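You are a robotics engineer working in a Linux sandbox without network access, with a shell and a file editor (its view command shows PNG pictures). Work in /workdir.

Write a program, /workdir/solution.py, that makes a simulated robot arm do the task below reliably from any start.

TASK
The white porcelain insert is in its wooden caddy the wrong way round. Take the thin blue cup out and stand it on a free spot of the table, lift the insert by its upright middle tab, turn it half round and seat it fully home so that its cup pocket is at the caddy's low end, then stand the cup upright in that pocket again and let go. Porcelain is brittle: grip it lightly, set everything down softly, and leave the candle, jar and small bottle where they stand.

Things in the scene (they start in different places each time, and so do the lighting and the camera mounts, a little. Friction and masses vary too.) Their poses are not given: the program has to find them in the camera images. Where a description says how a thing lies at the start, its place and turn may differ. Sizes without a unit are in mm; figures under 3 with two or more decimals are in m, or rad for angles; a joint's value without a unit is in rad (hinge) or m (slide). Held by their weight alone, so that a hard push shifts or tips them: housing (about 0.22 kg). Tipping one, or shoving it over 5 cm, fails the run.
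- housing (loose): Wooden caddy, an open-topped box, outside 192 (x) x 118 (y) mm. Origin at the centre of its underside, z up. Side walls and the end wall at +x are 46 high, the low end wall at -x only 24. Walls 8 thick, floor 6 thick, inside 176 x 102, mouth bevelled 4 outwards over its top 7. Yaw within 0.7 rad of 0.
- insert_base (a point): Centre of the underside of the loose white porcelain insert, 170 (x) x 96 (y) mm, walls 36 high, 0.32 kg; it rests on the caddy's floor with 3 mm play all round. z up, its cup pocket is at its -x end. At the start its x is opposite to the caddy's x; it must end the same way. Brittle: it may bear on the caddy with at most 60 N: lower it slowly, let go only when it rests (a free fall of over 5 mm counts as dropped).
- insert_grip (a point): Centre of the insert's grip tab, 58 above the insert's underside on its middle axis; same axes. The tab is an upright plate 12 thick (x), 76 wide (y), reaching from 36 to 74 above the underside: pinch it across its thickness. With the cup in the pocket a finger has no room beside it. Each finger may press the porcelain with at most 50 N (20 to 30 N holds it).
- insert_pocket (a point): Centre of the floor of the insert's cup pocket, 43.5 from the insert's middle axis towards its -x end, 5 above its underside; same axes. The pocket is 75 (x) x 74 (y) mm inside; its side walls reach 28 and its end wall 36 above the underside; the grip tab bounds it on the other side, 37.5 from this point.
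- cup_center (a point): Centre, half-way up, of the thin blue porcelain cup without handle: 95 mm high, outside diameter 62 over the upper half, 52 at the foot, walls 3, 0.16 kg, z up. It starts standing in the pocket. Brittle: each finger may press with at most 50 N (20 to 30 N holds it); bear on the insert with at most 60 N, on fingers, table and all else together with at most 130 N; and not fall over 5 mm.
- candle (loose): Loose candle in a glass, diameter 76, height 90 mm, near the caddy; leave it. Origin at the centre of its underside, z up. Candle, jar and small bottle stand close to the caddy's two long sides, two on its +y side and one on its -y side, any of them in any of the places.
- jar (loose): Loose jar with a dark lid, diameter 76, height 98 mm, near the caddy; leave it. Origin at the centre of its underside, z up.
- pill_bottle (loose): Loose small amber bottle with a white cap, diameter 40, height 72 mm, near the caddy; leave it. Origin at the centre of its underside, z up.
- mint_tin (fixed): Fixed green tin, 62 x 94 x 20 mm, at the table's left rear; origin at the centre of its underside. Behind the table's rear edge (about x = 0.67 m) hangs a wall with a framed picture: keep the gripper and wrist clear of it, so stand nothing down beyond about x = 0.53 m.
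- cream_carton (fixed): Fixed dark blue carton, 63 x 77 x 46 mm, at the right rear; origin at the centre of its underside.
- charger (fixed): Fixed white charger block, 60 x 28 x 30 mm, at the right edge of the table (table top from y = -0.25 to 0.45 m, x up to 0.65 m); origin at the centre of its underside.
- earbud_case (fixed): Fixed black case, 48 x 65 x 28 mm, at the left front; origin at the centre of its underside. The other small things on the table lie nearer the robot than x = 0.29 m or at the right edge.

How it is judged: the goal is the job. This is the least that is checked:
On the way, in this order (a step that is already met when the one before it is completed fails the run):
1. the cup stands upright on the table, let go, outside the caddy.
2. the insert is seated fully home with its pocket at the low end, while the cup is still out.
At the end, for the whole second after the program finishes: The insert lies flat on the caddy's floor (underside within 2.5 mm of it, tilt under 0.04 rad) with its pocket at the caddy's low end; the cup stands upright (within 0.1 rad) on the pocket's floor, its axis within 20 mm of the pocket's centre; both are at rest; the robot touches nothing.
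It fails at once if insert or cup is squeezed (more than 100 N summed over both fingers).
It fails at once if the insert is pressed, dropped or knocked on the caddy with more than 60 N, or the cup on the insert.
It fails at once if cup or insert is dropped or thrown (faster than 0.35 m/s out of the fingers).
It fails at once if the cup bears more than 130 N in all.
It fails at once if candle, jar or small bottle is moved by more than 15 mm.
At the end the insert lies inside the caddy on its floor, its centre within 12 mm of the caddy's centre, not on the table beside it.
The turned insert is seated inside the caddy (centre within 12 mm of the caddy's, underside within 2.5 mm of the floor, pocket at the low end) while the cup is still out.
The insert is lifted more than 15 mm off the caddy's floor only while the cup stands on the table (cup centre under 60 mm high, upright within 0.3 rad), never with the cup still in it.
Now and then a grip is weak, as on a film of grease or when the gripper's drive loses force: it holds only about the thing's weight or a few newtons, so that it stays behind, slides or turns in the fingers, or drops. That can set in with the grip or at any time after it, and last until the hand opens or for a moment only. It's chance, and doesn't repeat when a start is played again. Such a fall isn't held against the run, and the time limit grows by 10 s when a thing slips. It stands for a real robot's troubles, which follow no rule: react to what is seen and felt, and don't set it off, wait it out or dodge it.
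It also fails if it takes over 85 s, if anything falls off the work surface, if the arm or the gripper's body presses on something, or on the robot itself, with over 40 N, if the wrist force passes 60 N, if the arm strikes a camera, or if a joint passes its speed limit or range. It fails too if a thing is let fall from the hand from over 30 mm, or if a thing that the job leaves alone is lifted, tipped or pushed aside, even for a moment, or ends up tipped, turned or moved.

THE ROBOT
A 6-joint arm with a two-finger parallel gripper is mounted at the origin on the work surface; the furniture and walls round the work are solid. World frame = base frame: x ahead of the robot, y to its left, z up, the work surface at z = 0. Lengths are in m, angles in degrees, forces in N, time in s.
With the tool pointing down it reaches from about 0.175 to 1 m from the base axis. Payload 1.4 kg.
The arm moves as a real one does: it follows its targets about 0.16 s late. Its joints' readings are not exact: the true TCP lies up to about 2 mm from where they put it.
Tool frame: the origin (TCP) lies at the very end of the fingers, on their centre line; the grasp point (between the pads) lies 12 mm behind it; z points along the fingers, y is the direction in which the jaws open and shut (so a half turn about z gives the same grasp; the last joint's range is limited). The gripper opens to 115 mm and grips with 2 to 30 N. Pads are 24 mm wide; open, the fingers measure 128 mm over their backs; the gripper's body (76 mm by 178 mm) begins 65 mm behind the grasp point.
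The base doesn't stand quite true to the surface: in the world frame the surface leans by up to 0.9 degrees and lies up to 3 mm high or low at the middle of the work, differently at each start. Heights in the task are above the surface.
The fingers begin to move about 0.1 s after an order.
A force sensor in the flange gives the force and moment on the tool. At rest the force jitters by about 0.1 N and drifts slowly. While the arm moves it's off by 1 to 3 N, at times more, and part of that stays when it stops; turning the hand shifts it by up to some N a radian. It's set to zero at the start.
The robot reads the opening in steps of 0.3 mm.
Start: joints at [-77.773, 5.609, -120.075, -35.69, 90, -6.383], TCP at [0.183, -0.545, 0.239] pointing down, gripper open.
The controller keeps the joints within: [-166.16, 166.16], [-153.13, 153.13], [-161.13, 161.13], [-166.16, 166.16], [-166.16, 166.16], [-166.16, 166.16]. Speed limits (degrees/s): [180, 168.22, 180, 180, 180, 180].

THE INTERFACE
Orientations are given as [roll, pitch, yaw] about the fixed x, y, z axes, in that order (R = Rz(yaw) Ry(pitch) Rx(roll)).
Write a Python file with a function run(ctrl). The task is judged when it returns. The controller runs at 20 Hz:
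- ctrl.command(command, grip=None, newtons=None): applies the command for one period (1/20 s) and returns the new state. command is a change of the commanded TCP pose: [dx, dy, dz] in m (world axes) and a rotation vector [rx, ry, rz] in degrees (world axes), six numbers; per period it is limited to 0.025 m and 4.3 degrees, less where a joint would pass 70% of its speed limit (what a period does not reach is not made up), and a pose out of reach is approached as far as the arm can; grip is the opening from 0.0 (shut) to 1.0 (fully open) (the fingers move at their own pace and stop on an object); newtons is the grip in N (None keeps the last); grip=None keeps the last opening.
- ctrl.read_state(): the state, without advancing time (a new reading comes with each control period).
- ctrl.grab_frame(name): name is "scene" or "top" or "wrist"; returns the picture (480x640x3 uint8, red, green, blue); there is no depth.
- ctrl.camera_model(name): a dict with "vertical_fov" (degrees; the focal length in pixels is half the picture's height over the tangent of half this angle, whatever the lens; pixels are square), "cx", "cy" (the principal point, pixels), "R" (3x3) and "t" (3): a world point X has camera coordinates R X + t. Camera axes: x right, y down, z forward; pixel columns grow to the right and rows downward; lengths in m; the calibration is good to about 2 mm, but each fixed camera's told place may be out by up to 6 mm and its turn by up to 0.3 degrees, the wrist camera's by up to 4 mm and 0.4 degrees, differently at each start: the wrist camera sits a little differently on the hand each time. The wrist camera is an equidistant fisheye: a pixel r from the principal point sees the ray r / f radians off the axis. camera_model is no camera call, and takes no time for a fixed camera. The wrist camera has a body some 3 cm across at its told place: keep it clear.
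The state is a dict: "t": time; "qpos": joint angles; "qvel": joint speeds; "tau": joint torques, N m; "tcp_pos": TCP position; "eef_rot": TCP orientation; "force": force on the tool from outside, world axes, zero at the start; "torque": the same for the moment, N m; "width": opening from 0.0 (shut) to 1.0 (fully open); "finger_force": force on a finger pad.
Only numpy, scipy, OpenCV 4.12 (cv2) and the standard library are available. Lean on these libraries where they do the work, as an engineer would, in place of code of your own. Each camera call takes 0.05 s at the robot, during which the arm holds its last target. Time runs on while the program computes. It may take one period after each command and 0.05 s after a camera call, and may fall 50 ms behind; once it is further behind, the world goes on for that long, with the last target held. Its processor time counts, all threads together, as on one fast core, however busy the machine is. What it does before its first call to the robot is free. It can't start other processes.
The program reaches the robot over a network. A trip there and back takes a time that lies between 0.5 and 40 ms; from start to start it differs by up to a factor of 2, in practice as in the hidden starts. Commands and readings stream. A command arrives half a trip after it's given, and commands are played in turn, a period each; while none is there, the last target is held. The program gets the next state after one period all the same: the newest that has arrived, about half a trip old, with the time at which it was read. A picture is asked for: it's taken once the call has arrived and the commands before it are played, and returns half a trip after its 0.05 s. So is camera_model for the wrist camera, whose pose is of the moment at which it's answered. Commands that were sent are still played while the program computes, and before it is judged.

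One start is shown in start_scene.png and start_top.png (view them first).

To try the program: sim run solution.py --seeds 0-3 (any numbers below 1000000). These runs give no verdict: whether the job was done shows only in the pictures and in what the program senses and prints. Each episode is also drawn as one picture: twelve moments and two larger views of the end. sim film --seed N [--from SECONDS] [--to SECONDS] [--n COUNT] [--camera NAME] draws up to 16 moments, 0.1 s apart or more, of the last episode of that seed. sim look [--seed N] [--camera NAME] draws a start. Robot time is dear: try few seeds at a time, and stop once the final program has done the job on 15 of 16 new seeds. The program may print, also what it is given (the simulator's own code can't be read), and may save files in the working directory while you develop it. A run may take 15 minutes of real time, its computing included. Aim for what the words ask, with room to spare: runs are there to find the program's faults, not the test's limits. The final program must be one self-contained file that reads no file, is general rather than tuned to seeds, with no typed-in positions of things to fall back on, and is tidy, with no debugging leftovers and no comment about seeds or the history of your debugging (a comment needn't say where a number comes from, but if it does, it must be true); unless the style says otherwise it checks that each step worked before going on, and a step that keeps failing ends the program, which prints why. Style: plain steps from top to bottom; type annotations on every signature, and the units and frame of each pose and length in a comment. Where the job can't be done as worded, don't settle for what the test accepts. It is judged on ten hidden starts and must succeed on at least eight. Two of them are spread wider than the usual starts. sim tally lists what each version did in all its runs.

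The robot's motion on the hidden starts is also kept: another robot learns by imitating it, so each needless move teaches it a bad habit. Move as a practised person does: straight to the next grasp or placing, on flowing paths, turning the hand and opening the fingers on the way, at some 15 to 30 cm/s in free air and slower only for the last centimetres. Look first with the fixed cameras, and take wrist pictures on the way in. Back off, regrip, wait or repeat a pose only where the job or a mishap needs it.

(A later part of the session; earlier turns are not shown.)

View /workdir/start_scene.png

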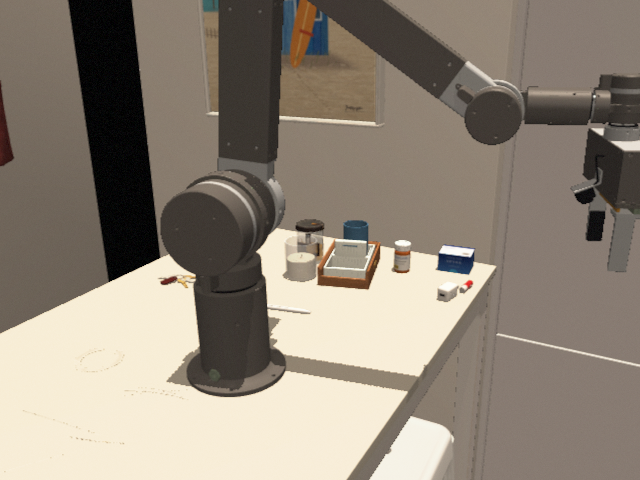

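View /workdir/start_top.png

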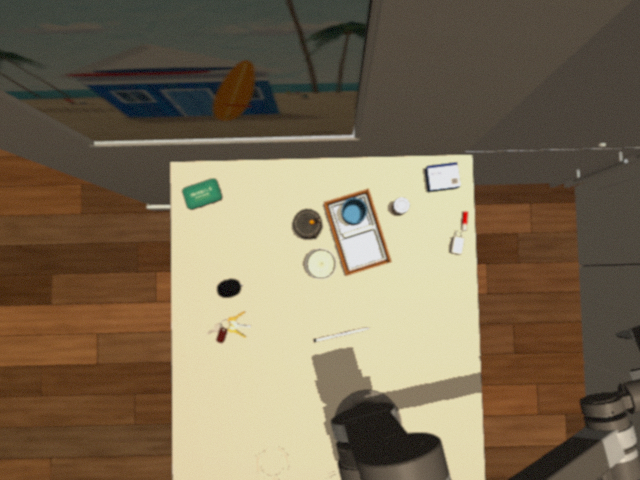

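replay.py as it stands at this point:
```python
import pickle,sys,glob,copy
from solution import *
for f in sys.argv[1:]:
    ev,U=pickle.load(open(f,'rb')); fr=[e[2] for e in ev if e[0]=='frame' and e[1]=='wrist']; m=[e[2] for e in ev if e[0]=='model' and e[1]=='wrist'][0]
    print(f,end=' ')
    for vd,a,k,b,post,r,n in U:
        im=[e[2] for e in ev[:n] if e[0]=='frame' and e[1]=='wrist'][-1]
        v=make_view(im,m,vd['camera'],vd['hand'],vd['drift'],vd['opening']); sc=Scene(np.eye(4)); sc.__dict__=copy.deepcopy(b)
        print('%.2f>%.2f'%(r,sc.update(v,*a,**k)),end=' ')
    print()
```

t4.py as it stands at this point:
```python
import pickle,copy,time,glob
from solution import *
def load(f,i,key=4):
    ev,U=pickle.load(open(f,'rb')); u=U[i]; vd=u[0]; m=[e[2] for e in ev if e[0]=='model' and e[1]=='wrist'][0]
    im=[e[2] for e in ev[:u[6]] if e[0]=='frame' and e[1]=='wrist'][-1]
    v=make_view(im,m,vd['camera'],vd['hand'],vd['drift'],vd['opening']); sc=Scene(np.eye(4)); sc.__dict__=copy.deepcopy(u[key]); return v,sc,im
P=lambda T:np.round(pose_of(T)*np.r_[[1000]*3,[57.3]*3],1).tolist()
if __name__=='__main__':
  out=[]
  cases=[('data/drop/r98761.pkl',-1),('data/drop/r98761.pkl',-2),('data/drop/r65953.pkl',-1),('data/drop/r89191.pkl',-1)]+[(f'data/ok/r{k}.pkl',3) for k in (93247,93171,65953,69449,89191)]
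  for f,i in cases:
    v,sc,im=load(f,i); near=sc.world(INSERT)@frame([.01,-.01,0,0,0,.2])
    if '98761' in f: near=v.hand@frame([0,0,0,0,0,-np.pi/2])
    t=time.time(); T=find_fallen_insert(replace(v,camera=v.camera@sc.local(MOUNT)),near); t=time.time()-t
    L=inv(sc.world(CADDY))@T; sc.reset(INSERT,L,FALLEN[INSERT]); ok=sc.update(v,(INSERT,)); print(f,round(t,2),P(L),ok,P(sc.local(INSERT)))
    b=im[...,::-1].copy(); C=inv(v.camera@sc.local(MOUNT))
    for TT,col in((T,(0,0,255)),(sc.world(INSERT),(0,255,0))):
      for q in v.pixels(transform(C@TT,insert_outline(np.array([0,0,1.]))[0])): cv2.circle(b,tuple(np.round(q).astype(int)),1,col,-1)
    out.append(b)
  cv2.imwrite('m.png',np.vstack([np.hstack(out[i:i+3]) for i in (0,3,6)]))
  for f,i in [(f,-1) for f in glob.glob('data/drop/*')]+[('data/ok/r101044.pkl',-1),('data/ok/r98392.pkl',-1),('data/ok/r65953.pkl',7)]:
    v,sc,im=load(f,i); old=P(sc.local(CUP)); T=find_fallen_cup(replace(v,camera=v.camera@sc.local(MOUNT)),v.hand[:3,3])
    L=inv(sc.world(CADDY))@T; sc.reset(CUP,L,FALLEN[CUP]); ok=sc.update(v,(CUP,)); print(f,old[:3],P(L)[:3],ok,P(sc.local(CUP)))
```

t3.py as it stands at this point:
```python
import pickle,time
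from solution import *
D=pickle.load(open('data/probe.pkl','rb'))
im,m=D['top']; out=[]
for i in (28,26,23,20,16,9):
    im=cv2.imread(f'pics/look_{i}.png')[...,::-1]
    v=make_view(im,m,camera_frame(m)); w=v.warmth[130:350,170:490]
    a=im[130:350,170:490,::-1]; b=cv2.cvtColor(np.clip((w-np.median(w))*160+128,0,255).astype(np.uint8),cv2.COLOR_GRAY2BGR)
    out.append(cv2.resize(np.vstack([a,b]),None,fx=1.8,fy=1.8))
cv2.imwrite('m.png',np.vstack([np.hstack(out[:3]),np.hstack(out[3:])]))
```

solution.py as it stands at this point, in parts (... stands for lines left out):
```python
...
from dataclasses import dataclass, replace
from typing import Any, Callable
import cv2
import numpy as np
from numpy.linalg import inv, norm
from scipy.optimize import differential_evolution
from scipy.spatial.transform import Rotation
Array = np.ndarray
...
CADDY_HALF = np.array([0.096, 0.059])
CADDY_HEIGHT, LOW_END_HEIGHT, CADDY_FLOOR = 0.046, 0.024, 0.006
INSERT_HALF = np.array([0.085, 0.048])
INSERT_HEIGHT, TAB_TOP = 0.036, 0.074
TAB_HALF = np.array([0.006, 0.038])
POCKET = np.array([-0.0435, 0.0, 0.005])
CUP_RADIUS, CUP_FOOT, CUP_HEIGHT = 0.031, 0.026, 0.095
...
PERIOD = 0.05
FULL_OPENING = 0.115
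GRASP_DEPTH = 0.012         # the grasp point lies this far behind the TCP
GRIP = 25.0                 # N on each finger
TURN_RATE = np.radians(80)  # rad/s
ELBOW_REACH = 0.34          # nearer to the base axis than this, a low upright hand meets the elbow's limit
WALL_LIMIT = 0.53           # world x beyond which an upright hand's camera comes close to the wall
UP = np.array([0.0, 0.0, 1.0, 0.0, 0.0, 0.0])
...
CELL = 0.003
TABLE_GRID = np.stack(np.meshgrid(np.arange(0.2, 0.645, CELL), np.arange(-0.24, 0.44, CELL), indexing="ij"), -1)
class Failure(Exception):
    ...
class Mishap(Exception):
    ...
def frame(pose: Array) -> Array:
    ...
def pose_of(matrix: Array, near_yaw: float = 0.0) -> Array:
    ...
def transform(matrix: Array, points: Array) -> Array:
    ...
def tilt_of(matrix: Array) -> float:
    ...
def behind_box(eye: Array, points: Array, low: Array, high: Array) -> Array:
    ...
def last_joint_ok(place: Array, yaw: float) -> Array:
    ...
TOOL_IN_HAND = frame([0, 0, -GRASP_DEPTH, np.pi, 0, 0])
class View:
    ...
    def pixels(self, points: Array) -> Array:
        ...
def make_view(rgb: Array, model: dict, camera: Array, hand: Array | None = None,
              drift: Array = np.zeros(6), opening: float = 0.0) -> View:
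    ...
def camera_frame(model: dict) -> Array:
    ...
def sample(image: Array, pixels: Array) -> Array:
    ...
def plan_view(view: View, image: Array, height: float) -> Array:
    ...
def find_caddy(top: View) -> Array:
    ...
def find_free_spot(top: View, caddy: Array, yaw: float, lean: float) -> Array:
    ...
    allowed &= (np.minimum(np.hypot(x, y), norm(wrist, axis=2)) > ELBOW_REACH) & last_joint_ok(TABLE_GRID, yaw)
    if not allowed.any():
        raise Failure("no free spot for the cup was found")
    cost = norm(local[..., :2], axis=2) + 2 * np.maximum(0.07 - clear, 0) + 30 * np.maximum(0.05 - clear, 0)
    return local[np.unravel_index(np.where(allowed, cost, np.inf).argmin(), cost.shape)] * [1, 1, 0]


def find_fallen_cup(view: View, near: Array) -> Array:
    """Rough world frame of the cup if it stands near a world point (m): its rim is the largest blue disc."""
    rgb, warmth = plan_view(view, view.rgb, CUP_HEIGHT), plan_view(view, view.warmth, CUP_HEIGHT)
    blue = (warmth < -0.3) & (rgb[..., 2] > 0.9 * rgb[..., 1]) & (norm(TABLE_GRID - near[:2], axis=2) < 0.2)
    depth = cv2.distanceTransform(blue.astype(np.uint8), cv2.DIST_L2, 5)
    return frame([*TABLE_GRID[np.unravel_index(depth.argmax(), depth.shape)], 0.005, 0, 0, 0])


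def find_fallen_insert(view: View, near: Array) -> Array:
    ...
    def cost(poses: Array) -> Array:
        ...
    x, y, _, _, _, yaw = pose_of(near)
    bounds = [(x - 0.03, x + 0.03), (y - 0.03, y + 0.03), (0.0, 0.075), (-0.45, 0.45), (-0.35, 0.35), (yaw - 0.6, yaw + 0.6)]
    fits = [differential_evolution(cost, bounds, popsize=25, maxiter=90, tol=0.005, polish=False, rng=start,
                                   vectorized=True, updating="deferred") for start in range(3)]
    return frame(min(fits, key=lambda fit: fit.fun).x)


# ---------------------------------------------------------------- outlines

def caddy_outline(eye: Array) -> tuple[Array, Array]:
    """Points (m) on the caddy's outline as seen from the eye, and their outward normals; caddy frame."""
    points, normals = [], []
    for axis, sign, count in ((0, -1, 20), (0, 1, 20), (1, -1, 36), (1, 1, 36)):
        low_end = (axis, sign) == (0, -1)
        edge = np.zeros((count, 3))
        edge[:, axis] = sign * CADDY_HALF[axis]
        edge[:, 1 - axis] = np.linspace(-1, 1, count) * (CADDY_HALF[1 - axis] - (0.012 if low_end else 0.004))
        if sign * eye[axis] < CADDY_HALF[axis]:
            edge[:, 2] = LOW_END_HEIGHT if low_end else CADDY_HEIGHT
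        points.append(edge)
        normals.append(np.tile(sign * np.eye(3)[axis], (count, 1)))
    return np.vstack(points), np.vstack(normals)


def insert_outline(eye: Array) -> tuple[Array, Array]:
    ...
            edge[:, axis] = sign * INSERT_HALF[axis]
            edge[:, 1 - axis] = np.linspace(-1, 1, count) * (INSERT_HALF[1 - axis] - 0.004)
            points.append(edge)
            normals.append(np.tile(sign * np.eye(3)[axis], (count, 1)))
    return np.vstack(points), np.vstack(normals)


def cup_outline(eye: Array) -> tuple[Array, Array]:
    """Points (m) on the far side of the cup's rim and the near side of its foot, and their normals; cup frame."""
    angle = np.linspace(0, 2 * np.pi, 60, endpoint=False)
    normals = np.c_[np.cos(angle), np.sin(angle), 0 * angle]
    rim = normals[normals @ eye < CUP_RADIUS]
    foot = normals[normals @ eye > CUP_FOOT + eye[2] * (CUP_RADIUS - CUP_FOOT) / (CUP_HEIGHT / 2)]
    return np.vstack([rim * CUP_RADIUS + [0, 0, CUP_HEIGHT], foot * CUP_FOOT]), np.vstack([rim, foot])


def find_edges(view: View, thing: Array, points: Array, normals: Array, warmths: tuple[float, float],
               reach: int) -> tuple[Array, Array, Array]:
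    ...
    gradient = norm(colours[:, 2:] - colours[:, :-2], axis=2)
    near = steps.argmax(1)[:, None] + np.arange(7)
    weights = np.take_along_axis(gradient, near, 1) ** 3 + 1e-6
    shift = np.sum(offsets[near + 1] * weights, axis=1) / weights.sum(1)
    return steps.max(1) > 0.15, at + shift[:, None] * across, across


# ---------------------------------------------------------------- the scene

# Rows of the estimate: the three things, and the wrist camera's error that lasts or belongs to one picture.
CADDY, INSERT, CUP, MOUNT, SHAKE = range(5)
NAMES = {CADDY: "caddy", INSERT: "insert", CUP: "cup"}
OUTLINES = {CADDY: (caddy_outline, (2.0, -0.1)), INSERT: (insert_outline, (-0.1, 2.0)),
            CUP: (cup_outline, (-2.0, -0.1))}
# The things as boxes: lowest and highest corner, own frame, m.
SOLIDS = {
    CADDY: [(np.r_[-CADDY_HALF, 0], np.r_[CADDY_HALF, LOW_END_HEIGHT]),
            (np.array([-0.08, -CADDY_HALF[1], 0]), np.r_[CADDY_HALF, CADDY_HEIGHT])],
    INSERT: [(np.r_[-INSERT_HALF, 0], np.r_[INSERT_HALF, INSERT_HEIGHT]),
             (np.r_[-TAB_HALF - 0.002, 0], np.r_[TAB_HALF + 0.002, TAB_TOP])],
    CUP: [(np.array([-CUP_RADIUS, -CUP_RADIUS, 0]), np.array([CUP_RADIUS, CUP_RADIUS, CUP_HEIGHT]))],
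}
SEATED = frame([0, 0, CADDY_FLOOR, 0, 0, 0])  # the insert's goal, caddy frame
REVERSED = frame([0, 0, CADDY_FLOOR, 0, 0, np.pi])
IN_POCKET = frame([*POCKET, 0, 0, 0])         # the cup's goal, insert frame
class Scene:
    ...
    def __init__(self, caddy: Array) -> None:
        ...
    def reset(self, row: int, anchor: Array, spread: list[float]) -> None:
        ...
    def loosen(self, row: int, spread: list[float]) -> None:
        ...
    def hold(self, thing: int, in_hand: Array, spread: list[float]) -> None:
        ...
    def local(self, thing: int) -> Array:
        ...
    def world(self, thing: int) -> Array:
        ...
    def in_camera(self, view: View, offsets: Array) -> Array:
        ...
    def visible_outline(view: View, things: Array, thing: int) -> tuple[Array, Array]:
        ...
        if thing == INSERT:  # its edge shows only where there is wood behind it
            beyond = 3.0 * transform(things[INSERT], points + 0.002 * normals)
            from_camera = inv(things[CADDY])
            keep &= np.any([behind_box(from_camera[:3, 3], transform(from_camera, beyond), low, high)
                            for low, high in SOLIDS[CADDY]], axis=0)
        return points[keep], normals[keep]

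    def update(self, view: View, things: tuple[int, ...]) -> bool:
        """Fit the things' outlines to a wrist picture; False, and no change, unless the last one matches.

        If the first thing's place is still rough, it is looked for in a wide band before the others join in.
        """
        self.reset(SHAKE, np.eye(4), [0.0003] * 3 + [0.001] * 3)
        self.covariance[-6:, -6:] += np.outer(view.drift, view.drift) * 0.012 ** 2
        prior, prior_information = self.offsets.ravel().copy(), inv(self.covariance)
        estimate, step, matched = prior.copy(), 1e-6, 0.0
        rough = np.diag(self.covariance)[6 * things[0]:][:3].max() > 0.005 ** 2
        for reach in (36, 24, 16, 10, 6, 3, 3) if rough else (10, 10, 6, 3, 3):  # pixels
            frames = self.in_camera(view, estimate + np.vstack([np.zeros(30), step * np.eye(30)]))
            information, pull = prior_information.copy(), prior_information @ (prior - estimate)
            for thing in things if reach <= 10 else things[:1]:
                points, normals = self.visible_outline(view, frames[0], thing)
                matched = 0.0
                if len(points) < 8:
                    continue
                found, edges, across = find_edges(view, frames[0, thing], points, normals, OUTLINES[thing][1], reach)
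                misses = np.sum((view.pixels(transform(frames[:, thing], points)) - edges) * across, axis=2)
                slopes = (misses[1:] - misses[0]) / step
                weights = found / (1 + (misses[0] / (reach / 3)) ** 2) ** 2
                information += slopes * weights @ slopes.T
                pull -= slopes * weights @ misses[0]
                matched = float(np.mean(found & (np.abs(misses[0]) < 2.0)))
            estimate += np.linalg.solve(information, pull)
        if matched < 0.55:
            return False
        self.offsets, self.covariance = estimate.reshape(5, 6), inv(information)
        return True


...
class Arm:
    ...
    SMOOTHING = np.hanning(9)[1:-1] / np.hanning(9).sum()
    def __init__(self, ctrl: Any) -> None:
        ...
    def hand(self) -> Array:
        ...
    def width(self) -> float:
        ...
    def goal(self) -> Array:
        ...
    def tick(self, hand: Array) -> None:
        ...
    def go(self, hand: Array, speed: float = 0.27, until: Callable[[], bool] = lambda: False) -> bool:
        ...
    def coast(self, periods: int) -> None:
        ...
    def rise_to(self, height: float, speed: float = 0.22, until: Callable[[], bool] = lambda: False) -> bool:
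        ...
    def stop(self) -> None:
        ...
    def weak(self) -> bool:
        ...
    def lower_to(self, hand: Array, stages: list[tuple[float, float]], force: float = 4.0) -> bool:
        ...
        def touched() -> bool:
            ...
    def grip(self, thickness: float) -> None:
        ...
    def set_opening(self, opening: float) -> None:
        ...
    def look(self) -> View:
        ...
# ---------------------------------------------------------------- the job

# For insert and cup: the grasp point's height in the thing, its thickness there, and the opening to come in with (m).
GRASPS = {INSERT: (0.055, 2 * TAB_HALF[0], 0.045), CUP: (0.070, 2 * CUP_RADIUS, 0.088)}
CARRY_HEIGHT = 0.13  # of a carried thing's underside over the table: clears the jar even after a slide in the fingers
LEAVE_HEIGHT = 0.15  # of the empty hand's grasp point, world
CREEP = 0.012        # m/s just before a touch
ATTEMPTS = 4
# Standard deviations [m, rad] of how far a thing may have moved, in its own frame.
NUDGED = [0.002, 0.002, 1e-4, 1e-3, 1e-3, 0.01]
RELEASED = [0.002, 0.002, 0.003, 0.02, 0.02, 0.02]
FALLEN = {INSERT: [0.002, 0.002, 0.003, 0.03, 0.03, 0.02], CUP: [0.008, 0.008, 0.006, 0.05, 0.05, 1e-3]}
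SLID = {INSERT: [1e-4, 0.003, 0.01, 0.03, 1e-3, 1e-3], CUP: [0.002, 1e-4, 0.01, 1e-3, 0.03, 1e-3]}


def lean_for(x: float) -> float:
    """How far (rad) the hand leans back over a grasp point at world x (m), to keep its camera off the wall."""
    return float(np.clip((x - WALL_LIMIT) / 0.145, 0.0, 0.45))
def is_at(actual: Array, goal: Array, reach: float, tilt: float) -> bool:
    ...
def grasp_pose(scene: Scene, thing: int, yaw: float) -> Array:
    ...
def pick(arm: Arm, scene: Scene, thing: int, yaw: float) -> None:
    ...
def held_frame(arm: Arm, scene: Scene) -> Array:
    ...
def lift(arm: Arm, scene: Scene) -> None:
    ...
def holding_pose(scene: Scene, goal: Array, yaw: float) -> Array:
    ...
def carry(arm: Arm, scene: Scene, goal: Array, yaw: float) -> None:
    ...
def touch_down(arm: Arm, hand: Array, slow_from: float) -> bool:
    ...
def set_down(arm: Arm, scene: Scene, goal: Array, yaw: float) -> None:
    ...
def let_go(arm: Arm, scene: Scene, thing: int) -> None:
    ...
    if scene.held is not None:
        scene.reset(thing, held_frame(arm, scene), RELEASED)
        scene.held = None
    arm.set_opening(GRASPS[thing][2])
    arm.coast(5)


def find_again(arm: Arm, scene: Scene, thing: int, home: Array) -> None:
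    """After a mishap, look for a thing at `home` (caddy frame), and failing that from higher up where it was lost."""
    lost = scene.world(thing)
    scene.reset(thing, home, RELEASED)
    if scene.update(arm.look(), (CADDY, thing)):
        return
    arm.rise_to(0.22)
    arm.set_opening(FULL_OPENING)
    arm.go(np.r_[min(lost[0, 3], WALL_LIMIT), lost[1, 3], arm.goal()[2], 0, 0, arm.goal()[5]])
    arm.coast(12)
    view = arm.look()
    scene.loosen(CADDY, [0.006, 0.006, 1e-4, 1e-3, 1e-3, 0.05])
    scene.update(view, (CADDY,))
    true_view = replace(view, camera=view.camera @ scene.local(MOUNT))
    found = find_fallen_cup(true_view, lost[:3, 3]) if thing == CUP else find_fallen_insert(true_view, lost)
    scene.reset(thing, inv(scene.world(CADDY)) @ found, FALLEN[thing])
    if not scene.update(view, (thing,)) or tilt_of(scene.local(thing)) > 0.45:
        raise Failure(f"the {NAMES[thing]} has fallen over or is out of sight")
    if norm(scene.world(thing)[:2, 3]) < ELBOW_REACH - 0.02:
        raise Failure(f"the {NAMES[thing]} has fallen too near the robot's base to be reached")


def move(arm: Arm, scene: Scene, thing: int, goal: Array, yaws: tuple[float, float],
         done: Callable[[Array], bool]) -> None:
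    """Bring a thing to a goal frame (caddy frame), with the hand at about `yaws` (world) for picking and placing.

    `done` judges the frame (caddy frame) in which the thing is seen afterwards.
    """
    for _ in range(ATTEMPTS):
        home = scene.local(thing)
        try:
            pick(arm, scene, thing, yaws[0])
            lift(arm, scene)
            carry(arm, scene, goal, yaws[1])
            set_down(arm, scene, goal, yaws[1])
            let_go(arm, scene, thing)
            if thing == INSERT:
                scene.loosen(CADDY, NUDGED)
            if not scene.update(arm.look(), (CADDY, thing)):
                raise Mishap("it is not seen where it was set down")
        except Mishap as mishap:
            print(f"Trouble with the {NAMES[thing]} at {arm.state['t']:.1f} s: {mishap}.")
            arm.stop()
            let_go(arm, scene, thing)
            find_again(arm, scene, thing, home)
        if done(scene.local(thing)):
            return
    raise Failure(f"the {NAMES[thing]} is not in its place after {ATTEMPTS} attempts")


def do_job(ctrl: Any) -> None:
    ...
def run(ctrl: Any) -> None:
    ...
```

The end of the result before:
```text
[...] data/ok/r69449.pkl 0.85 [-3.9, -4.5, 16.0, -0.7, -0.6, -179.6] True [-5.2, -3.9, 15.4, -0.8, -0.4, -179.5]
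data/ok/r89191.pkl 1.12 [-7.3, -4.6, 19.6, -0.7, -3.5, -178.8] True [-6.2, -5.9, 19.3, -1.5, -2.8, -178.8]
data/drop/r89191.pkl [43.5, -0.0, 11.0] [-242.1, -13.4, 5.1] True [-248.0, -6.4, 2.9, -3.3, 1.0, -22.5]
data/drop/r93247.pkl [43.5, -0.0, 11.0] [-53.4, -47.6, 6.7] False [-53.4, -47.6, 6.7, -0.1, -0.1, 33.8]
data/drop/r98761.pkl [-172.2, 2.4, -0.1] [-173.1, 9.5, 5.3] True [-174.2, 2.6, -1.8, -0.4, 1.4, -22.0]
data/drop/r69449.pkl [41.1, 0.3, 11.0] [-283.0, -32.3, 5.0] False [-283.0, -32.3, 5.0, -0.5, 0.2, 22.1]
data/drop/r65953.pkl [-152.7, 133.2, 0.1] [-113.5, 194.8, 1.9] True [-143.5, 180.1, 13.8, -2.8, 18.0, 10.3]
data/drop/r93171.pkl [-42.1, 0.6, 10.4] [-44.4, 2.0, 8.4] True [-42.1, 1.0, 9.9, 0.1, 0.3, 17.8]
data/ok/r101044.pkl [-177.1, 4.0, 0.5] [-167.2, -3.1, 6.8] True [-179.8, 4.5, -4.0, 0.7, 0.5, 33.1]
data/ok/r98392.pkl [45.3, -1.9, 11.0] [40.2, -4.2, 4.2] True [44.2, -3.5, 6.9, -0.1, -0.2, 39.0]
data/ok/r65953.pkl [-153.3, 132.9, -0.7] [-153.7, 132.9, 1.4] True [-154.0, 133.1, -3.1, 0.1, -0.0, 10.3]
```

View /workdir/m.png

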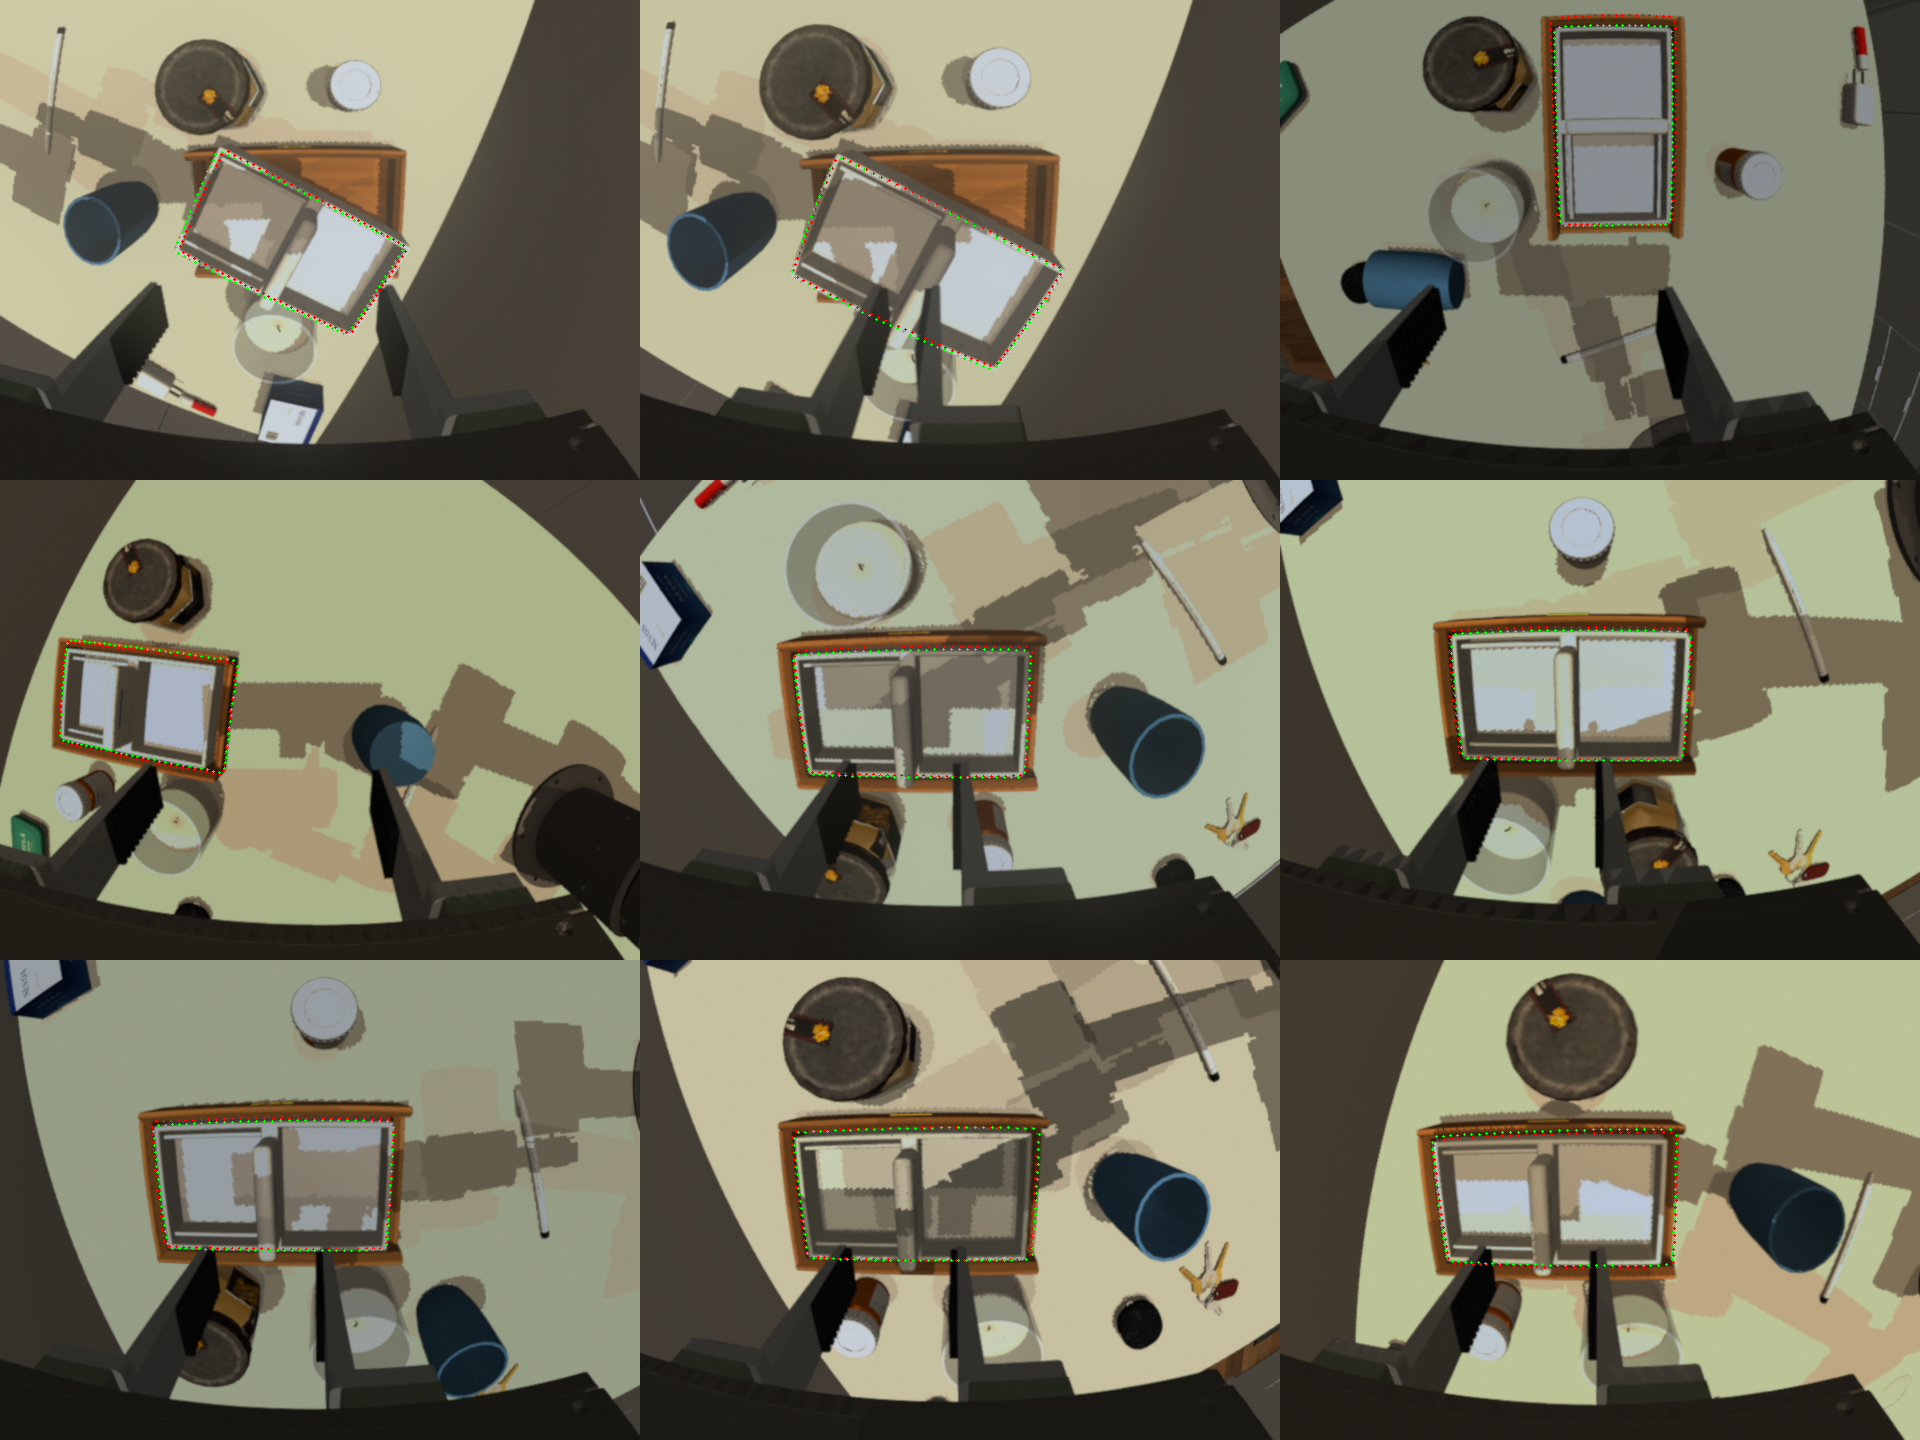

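```bash
cd /workdir; python3 - <<'E'
s=open('solution.py').read()
def rep(a,b):
    global s
    assert s.count(a)==1,(s.count(a),a); s=s.replace(a,b)
a=s.index("def find_fallen_cup"); b=s.index("# ---------------------------------------------------------------- outlines")
s=s[:a]+s[b:]
a=s.index("def caddy_outline"); b=s.index("def cup_outline")
s=s[:a]+'''def rectangle(half: Array, height: float, spacing: float) -> tuple[Array, Array]:
    """Points (m) along a level rectangle of the given half sizes round the z axis, and their outward normals."""
    points, normals = [], []
    for axis, sign in ((0, -1), (0, 1), (1, -1), (1, 1)):
        normal, reach = sign * np.eye(3)[axis], half[1 - axis] - 0.004
        along = np.linspace(-reach, reach, int(2 * reach / spacing) + 1)
        points.append(np.outer(along, np.eye(3)[1 - axis]) + half[axis] * normal + [0, 0, height])
        normals.append(np.tile(normal, (len(along), 1)))
    return np.vstack(points), np.vstack(normals)


def caddy_rim(inset: float) -> tuple[Array, Array]:
    """Points (m) on top of the caddy's walls, `inset` (m) in from their outside, and their normals; caddy frame."""
    points, normals = rectangle(CADDY_HALF - inset, CADDY_HEIGHT, 0.005)
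    low_end = normals[:, 0] < 0
    points[low_end, 2] = LOW_END_HEIGHT
    keep = ~low_end | (np.abs(points[:, 1]) < INSERT_HALF[1])
    return points[keep], normals[keep]


def caddy_outline(eye: Array) -> tuple[Array, Array]:
    """Points (m) on the caddy's outline as seen from the eye, and their outward normals; caddy frame."""
    points, normals = caddy_rim(0.0)
    points[np.sum((eye - points) * normals, axis=1) > 0, 2] = 0.0  # a wall that faces the eye ends at the table
    return points, normals


def insert_outline(eye: Array) -> tuple[Array, Array]:
    """Points (m) on the insert's upper edges that face away from the eye, and their normals; insert frame."""
    points, normals = rectangle(INSERT_HALF, INSERT_HEIGHT, 0.005)
    away = np.sum((eye - points) * normals, axis=1) < 0
    return points[away], normals[away]


'''+s[b:]
rep('''# ---------------------------------------------------------------- the scene
''','''# ---------------------------------------------------------------- fallen things

def find_fallen_cup(view: View, caddy: Array, near: Array) -> Array:
    """Rough frame of a cup that stands near a frame: its rim is the largest blue disc.

    `caddy` is the caddy's frame in the world; `near` and the result are in the caddy's frame.
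    """
    rgb, warmth = plan_view(view, view.rgb, CUP_HEIGHT), plan_view(view, view.warmth, CUP_HEIGHT)
    blue = (warmth < -0.3) & (rgb[..., 2] > 0.9 * rgb[..., 1])
    blue &= norm(TABLE_GRID - (caddy @ near)[:2, 3], axis=2) < 0.2
    depth = cv2.distanceTransform(blue.astype(np.uint8), cv2.DIST_L2, 5)
    return inv(caddy) @ frame([*TABLE_GRID[np.unravel_index(depth.argmax(), depth.shape)], 0.005, 0, 0, 0])


def find_fallen_insert(view: View, caddy: Array, near: Array) -> Array:
    """Frame of an insert that fell on the caddy from a frame: the resting pose whose edges meet the most contrast.

    `caddy` is the caddy's frame in the world; `near` and the result are in the caddy's frame.
    """
    edges = [rectangle(INSERT_HALF, INSERT_HEIGHT, 0.008), rectangle(INSERT_HALF - 0.003, INSERT_HEIGHT, 0.008),
             rectangle(TAB_HALF, TAB_TOP - 0.002, 0.008)]
    pairs = np.vstack([points + side * 0.001 * normals for side in (-1, 1) for points, normals in edges])
    underside, rim = rectangle(INSERT_HALF, 0.0, 0.04)[0], caddy_rim(0.002)[0]
    picture = cv2.log(cv2.GaussianBlur(view.rgb, (0, 0), 1.0) + 8)

    def resting(guesses: Array) -> Array:
        """Frames for columns of [x, y, roll, pitch, yaw], each as low as the caddy's floor and rim let it lie."""
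        frames = frame(np.insert(guesses, 2, 0.0, axis=0).T)
        under = transform(inv(frames), rim)
        on_rim = np.where(np.all(np.abs(under[..., :2]) < INSERT_HALF, axis=2), under[..., 2], 0.0).max(1)
        on_floor = CADDY_FLOOR - transform(frames, underside)[..., 2].min(1)
        frames[:, 2, 3] = np.maximum(on_rim / frames[:, 2, 2], on_floor)
        return frames

    def cost(guesses: Array) -> Array:
        colours = sample(picture, view.pixels(transform(inv(view.camera) @ caddy @ resting(guesses), pairs)))
        return -np.minimum(norm(np.subtract(*np.split(colours, 2, axis=1)), axis=2), 0.25).mean(1)

    x, y, _, _, _, yaw = pose_of(near)
    bounds = [(x - 0.03, x + 0.03), (y - 0.03, y + 0.03), (-0.45, 0.45), (-0.35, 0.35), (yaw - 0.6, yaw + 0.6)]
    fits = [differential_evolution(cost, bounds, popsize=25, maxiter=70, tol=0.005, polish=False, rng=start,
                                   vectorized=True, updating="deferred") for start in range(3)]
    return resting(min(fits, key=lambda fit: fit.fun).x[:, None])[0]


# ---------------------------------------------------------------- the scene
''')
a=s.index("def find_again"); b=s.index("def move(")
s=s[:a]+'''def find_again(arm: Arm, scene: Scene, thing: int, home: Array, goal: Array) -> None:
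    """After a mishap, look for a thing at its `home` and `goal` frames (caddy frame), then where it was lost."""
    lost = scene.local(thing)
    # The insert's outline is the same both ways round, so only the nearer way is possible.
    likely = [place for place in (home, goal) if thing == CUP or place[:3, 0] @ lost[:3, 0] > 0]

    def seen_at(view: View, place: Array, spread: list[float]) -> bool:
        scene.reset(thing, place, spread)
        return scene.update(view, (thing,), share=0.75) and tilt_of(scene.local(thing)) < MAX_TILT[thing]

    view = arm.look()
    scene.loosen(CADDY, NUDGED)
    scene.update(view, (CADDY,))
    if any(seen_at(view, place, RELEASED) for place in likely):
        return
    x, y = (scene.world(CADDY) @ lost)[:2, 3]
    arm.rise_to(0.22)
    arm.set_opening(FULL_OPENING)
    arm.go(np.r_[min(x, WALL_LIMIT), y, arm.goal()[2], 0, 0, arm.goal()[5]])
    arm.coast(12)
    view = arm.look()
    scene.loosen(CADDY, [0.006, 0.006, 1e-4, 1e-3, 1e-3, 0.05])
    scene.update(view, (CADDY,))
    if any(seen_at(view, place, RELEASED) for place in likely):
        return
    search = find_fallen_cup if thing == CUP else find_fallen_insert
    found = search(replace(view, camera=view.camera @ scene.local(MOUNT)), scene.world(CADDY), lost)
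    if not seen_at(view, found, FALLEN[thing]):
        raise Failure(f"the {NAMES[thing]} has fallen over or is out of sight")
    if norm(scene.world(thing)[:2, 3]) < ELBOW_REACH - 0.02:
        raise Failure(f"the {NAMES[thing]} has fallen too near the robot's base to be reached")


'''+s[b:]
rep("find_again(arm, scene, thing, home)","find_again(arm, scene, thing, home, goal)")
rep("things: tuple[int, ...]) -> bool:","things: tuple[int, ...], share: float = 0.55) -> bool:")
rep("if matched < 0.55:","if matched < share:")
rep("False, and no change, unless the last one matches.","False, and no change, unless this share of the last one fits.")
rep("ATTEMPTS = 4\n","ATTEMPTS = 4\nMAX_TILT = {INSERT: 0.5, CUP: 0.15}  # rad; a thing that lies more askew cannot be gripped again\n")
rep("INSERT: [0.002, 0.002, 0.003, 0.03, 0.03, 0.02]","INSERT: [0.002, 0.002, 0.001, 0.01, 0.01, 0.02]")
open('solution.py','w').write(s)
s=open('t4.py').read()
s=s.replace("sc.local(MOUNT)),near); t=time.time()-t","sc.local(MOUNT)),sc.world(CADDY),inv(sc.world(CADDY))@near); T=sc.world(CADDY)@T; t=time.time()-t")
s=s.replace("sc.local(MOUNT)),v.hand[:3,3])","sc.local(MOUNT)),sc.world(CADDY),inv(sc.world(CADDY))@v.hand); T=sc.world(CADDY)@T").replace(",(CUP,))",",(CUP,),.75)").replace(",(INSERT,))",",(INSERT,),.75)")
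open('t4.py','w').write(s)
s=open('wrap.txt').read()
s=s.replace("'%.2f'%r","'1.00' if r else 'NOMATCH'")
open('wrap.txt','w').write(s)
E
python3 t4.py; python3 replay.py data/ok/r{93247,93171,65953,69449,89191,98761}.pkl
cat > t5.py <<'E'
from t4 import *
# slid insert resting seated: prior too deep by d ; caught-on-rim is exercised in the simulator
for k in (93247,93171,65953,69449,89191,98761):
  for d in (.008,.016,.026):
    v,sc,im=load(f'data/ok/r{k}.pkl',4); true=sc.local(INSERT)[2,3]
    sc.anchors[INSERT]=frame([0,0,d,0,0,0])@sc.anchors[INSERT]
    sc.loosen(CADDY,NUDGED); a=sc.update(v,(CADDY,)); sc.loosen(INSERT,SLID[INSERT]); b=sc.update(v,(INSERT,))
    print(k,d,a,b,P(inv(sc.world(CADDY))@v.hand@sc.local(INSERT)))
# free spot exists for every caddy pose
D=pickle.load(open('data/probe.pkl','rb')); im,m=D['top']; im=im.copy(); im[160:265,295:430]=im[280,400]; top=make_view(im,m,camera_frame(m)); bad=0;mx=0
for x in np.arange(.37,.57,.03):
  for y in np.arange(-.12,.28,.05):
    for a in (-.8,-.4,0,.4,.8):
      try: s=find_free_spot(top,frame([x,y,0,0,0,a]),a-np.pi/2,lean_for(x+.0535)); mx=max(mx,norm(s))
      except Failure: print('none',x,y,a)
print(mx)
E
python3 t5.py
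```

```text
data/drop/r98761.pkl 0.71 [-0.3, -13.4, 48.5, 2.8, 0.7, -27.2] True [0.6, -14.6, 48.4, 2.8, 0.8, -27.8]
data/drop/r98761.pkl 0.87 [-0.5, -14.2, 48.1, 2.5, 0.3, -27.4] False [-0.5, -14.2, 48.1, 2.5, 0.3, -27.4]
data/drop/r65953.pkl 0.89 [-1.7, -1.9, 12.1, -1.8, 3.2, -0.0] True [0.7, -0.5, 9.0, -1.7, 2.6, -0.1]
data/drop/r89191.pkl 0.83 [-32.4, -11.2, 52.9, -2.4, -3.3, -178.5] True [-33.0, -12.6, 52.7, -2.4, -3.3, -178.9]
data/ok/r93247.pkl 0.86 [0.0, -2.1, 7.3, -0.3, -0.7, 179.9] True [-0.1, -0.7, 6.9, -0.2, -0.8, 179.9]
data/ok/r93171.pkl 0.82 [-2.5, -2.8, 8.2, -0.6, -1.2, 179.7] True [-1.4, -1.1, 7.5, -0.5, -1.0, 179.8]
data/ok/r65953.pkl 0.83 [1.9, -2.1, 8.5, 0.7, 1.4, 179.2] True [0.6, 0.3, 7.0, 0.6, 0.8, 179.6]
data/ok/r69449.pkl 0.77 [-0.6, -0.6, 9.4, -2.3, 1.1, -180.0] True [-2.2, 0.6, 8.2, -1.9, 0.6, -179.9]
data/ok/r89191.pkl 0.85 [0.8, -1.7, 8.6, -1.0, 1.2, 179.5] True [-0.4, -0.3, 7.8, -0.8, 0.7, 179.9]
data/drop/r89191.pkl [43.5, -0.0, 11.0] [-242.1, -13.4, 5.1] True [-248.0, -6.4, 2.9, -3.3, 1.0, -22.5]
data/drop/r93247.pkl [43.5, -0.0, 11.0] [-53.4, -47.6, 6.7] False [-53.4, -47.6, 6.7, -0.1, -0.1, 33.8]
data/drop/r98761.pkl [-172.2, 2.4, -0.1] [-173.1, 9.5, 5.3] True [-174.2, 2.6, -1.8, -0.4, 1.4, -22.0]
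data/drop/r69449.pkl [41.1, 0.3, 11.0] [-283.0, -32.3, 5.0] False [-283.0, -32.3, 5.0, -0.5, 0.2, 22.1]
data/drop/r65953.pkl [-152.7, 133.2, 0.1] [-113.5, 194.8, 1.9] True [-143.5, 180.1, 13.8, -2.8, 18.0, 10.3]
data/drop/r93171.pkl [-42.1, 0.6, 10.4] [-44.4, 2.0, 8.4] True [-42.1, 1.0, 9.9, 0.1, 0.3, 17.8]
data/ok/r101044.pkl [-177.1, 4.0, 0.5] [-167.2, -3.1, 6.8] True [-179.8, 4.5, -4.0, 0.7, 0.5, 33.1]
data/ok/r98392.pkl [45.3, -1.9, 11.0] [40.2, -4.2, 4.2] True [44.2, -3.5, 6.9, -0.1, -0.2, 39.0]
data/ok/r65953.pkl [-153.3, 132.9, -0.7] [-153.7, 132.9, 1.4] True [-154.0, 133.1, -3.1, 0.1, -0.0, 10.3]
data/ok/r93247.pkl 1.00>1.00 1.00>1.00 1.00>1.00 0.96>1.00 1.00>1.00 1.00>1.00 0.91>1.00 1.00>1.00 1.00>1.00 1.00>1.00 1.00>1.00 
data/ok/r93171.pkl 1.00>1.00 1.00>1.00 0.82>1.00 0.95>1.00 1.00>1.00 1.00>1.00 0.91>1.00 1.00>1.00 1.00>1.00 1.00>1.00 1.00>1.00 
data/ok/r65953.pkl 0.97>1.00 1.00>1.00 1.00>1.00 0.96>1.00 1.00>1.00 1.00>1.00 0.88>1.00 1.00>1.00 1.00>1.00 1.00>1.00 1.00>1.00 
data/ok/r69449.pkl 1.00>1.00 1.00>1.00 1.00>1.00 0.96>1.00 1.00>1.00 1.00>1.00 0.88>1.00 1.00>1.00 1.00>1.00 1.00>1.00 1.00>1.00 
data/ok/r89191.pkl 1.00>1.00 1.00>1.00 0.98>1.00 0.96>1.00 1.00>1.00 1.00>1.00 0.91>1.00 1.00>1.00 1.00>1.00 1.00>1.00 1.00>1.00 
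data/ok/r98761.pkl 1.00>1.00 1.00>1.00 1.00>1.00 0.96>1.00 1.00>1.00 0.84>1.00 0.88>1.00 1.00>1.00 0.88>1.00 1.00>1.00 1.00>1.00 
93247 0.008 True True [0.9, -0.5, 6.0, 0.1, 0.1, 179.7]
93247 0.016 True False [0.9, -0.6, 22.0, 0.1, 0.1, 179.6]
93247 0.026 True False [0.9, -0.6, 32.0, 0.1, 0.1, 179.6]
93171 0.008 True True [-0.9, -0.6, 6.4, -0.1, -0.0, 179.4]
93171 0.016 True True [-0.9, -0.6, 6.4, -0.1, -0.0, 179.4]
93171 0.026 True False [-0.9, -0.5, 32.3, -0.1, 0.0, 179.4]
65953 0.008 True True [1.1, -0.2, 6.3, 0.0, 0.1, 180.0]
65953 0.016 True False [1.3, -0.2, 22.2, 0.0, 0.1, 179.9]
65953 0.026 True False [1.2, -0.2, 32.2, 0.0, 0.1, 179.9]
69449 0.008 True True [0.3, 0.4, 6.4, -0.3, 0.1, -179.5]
69449 0.016 True False [0.4, 0.4, 22.4, -0.2, 0.1, -179.5]
69449 0.026 True False [0.4, 0.5, 32.4, -0.2, 0.1, -179.5]
89191 0.008 True True [1.3, -0.5, 6.3, -0.2, 0.1, 180.0]
89191 0.016 True False [1.4, -0.5, 22.3, -0.2, 0.1, 180.0]
89191 0.026 True False [1.4, -0.6, 32.3, -0.2, 0.1, 180.0]
98761 0.008 True True [1.0, 0.5, 6.1, -0.1, 0.1, -179.4]
98761 0.016 True False [1.7, -0.5, 22.1, -0.1, 0.1, 179.8]
98761 0.026 True False [1.6, -0.4, 32.1, -0.1, 0.1, 179.9]
0.2501399608219372
```

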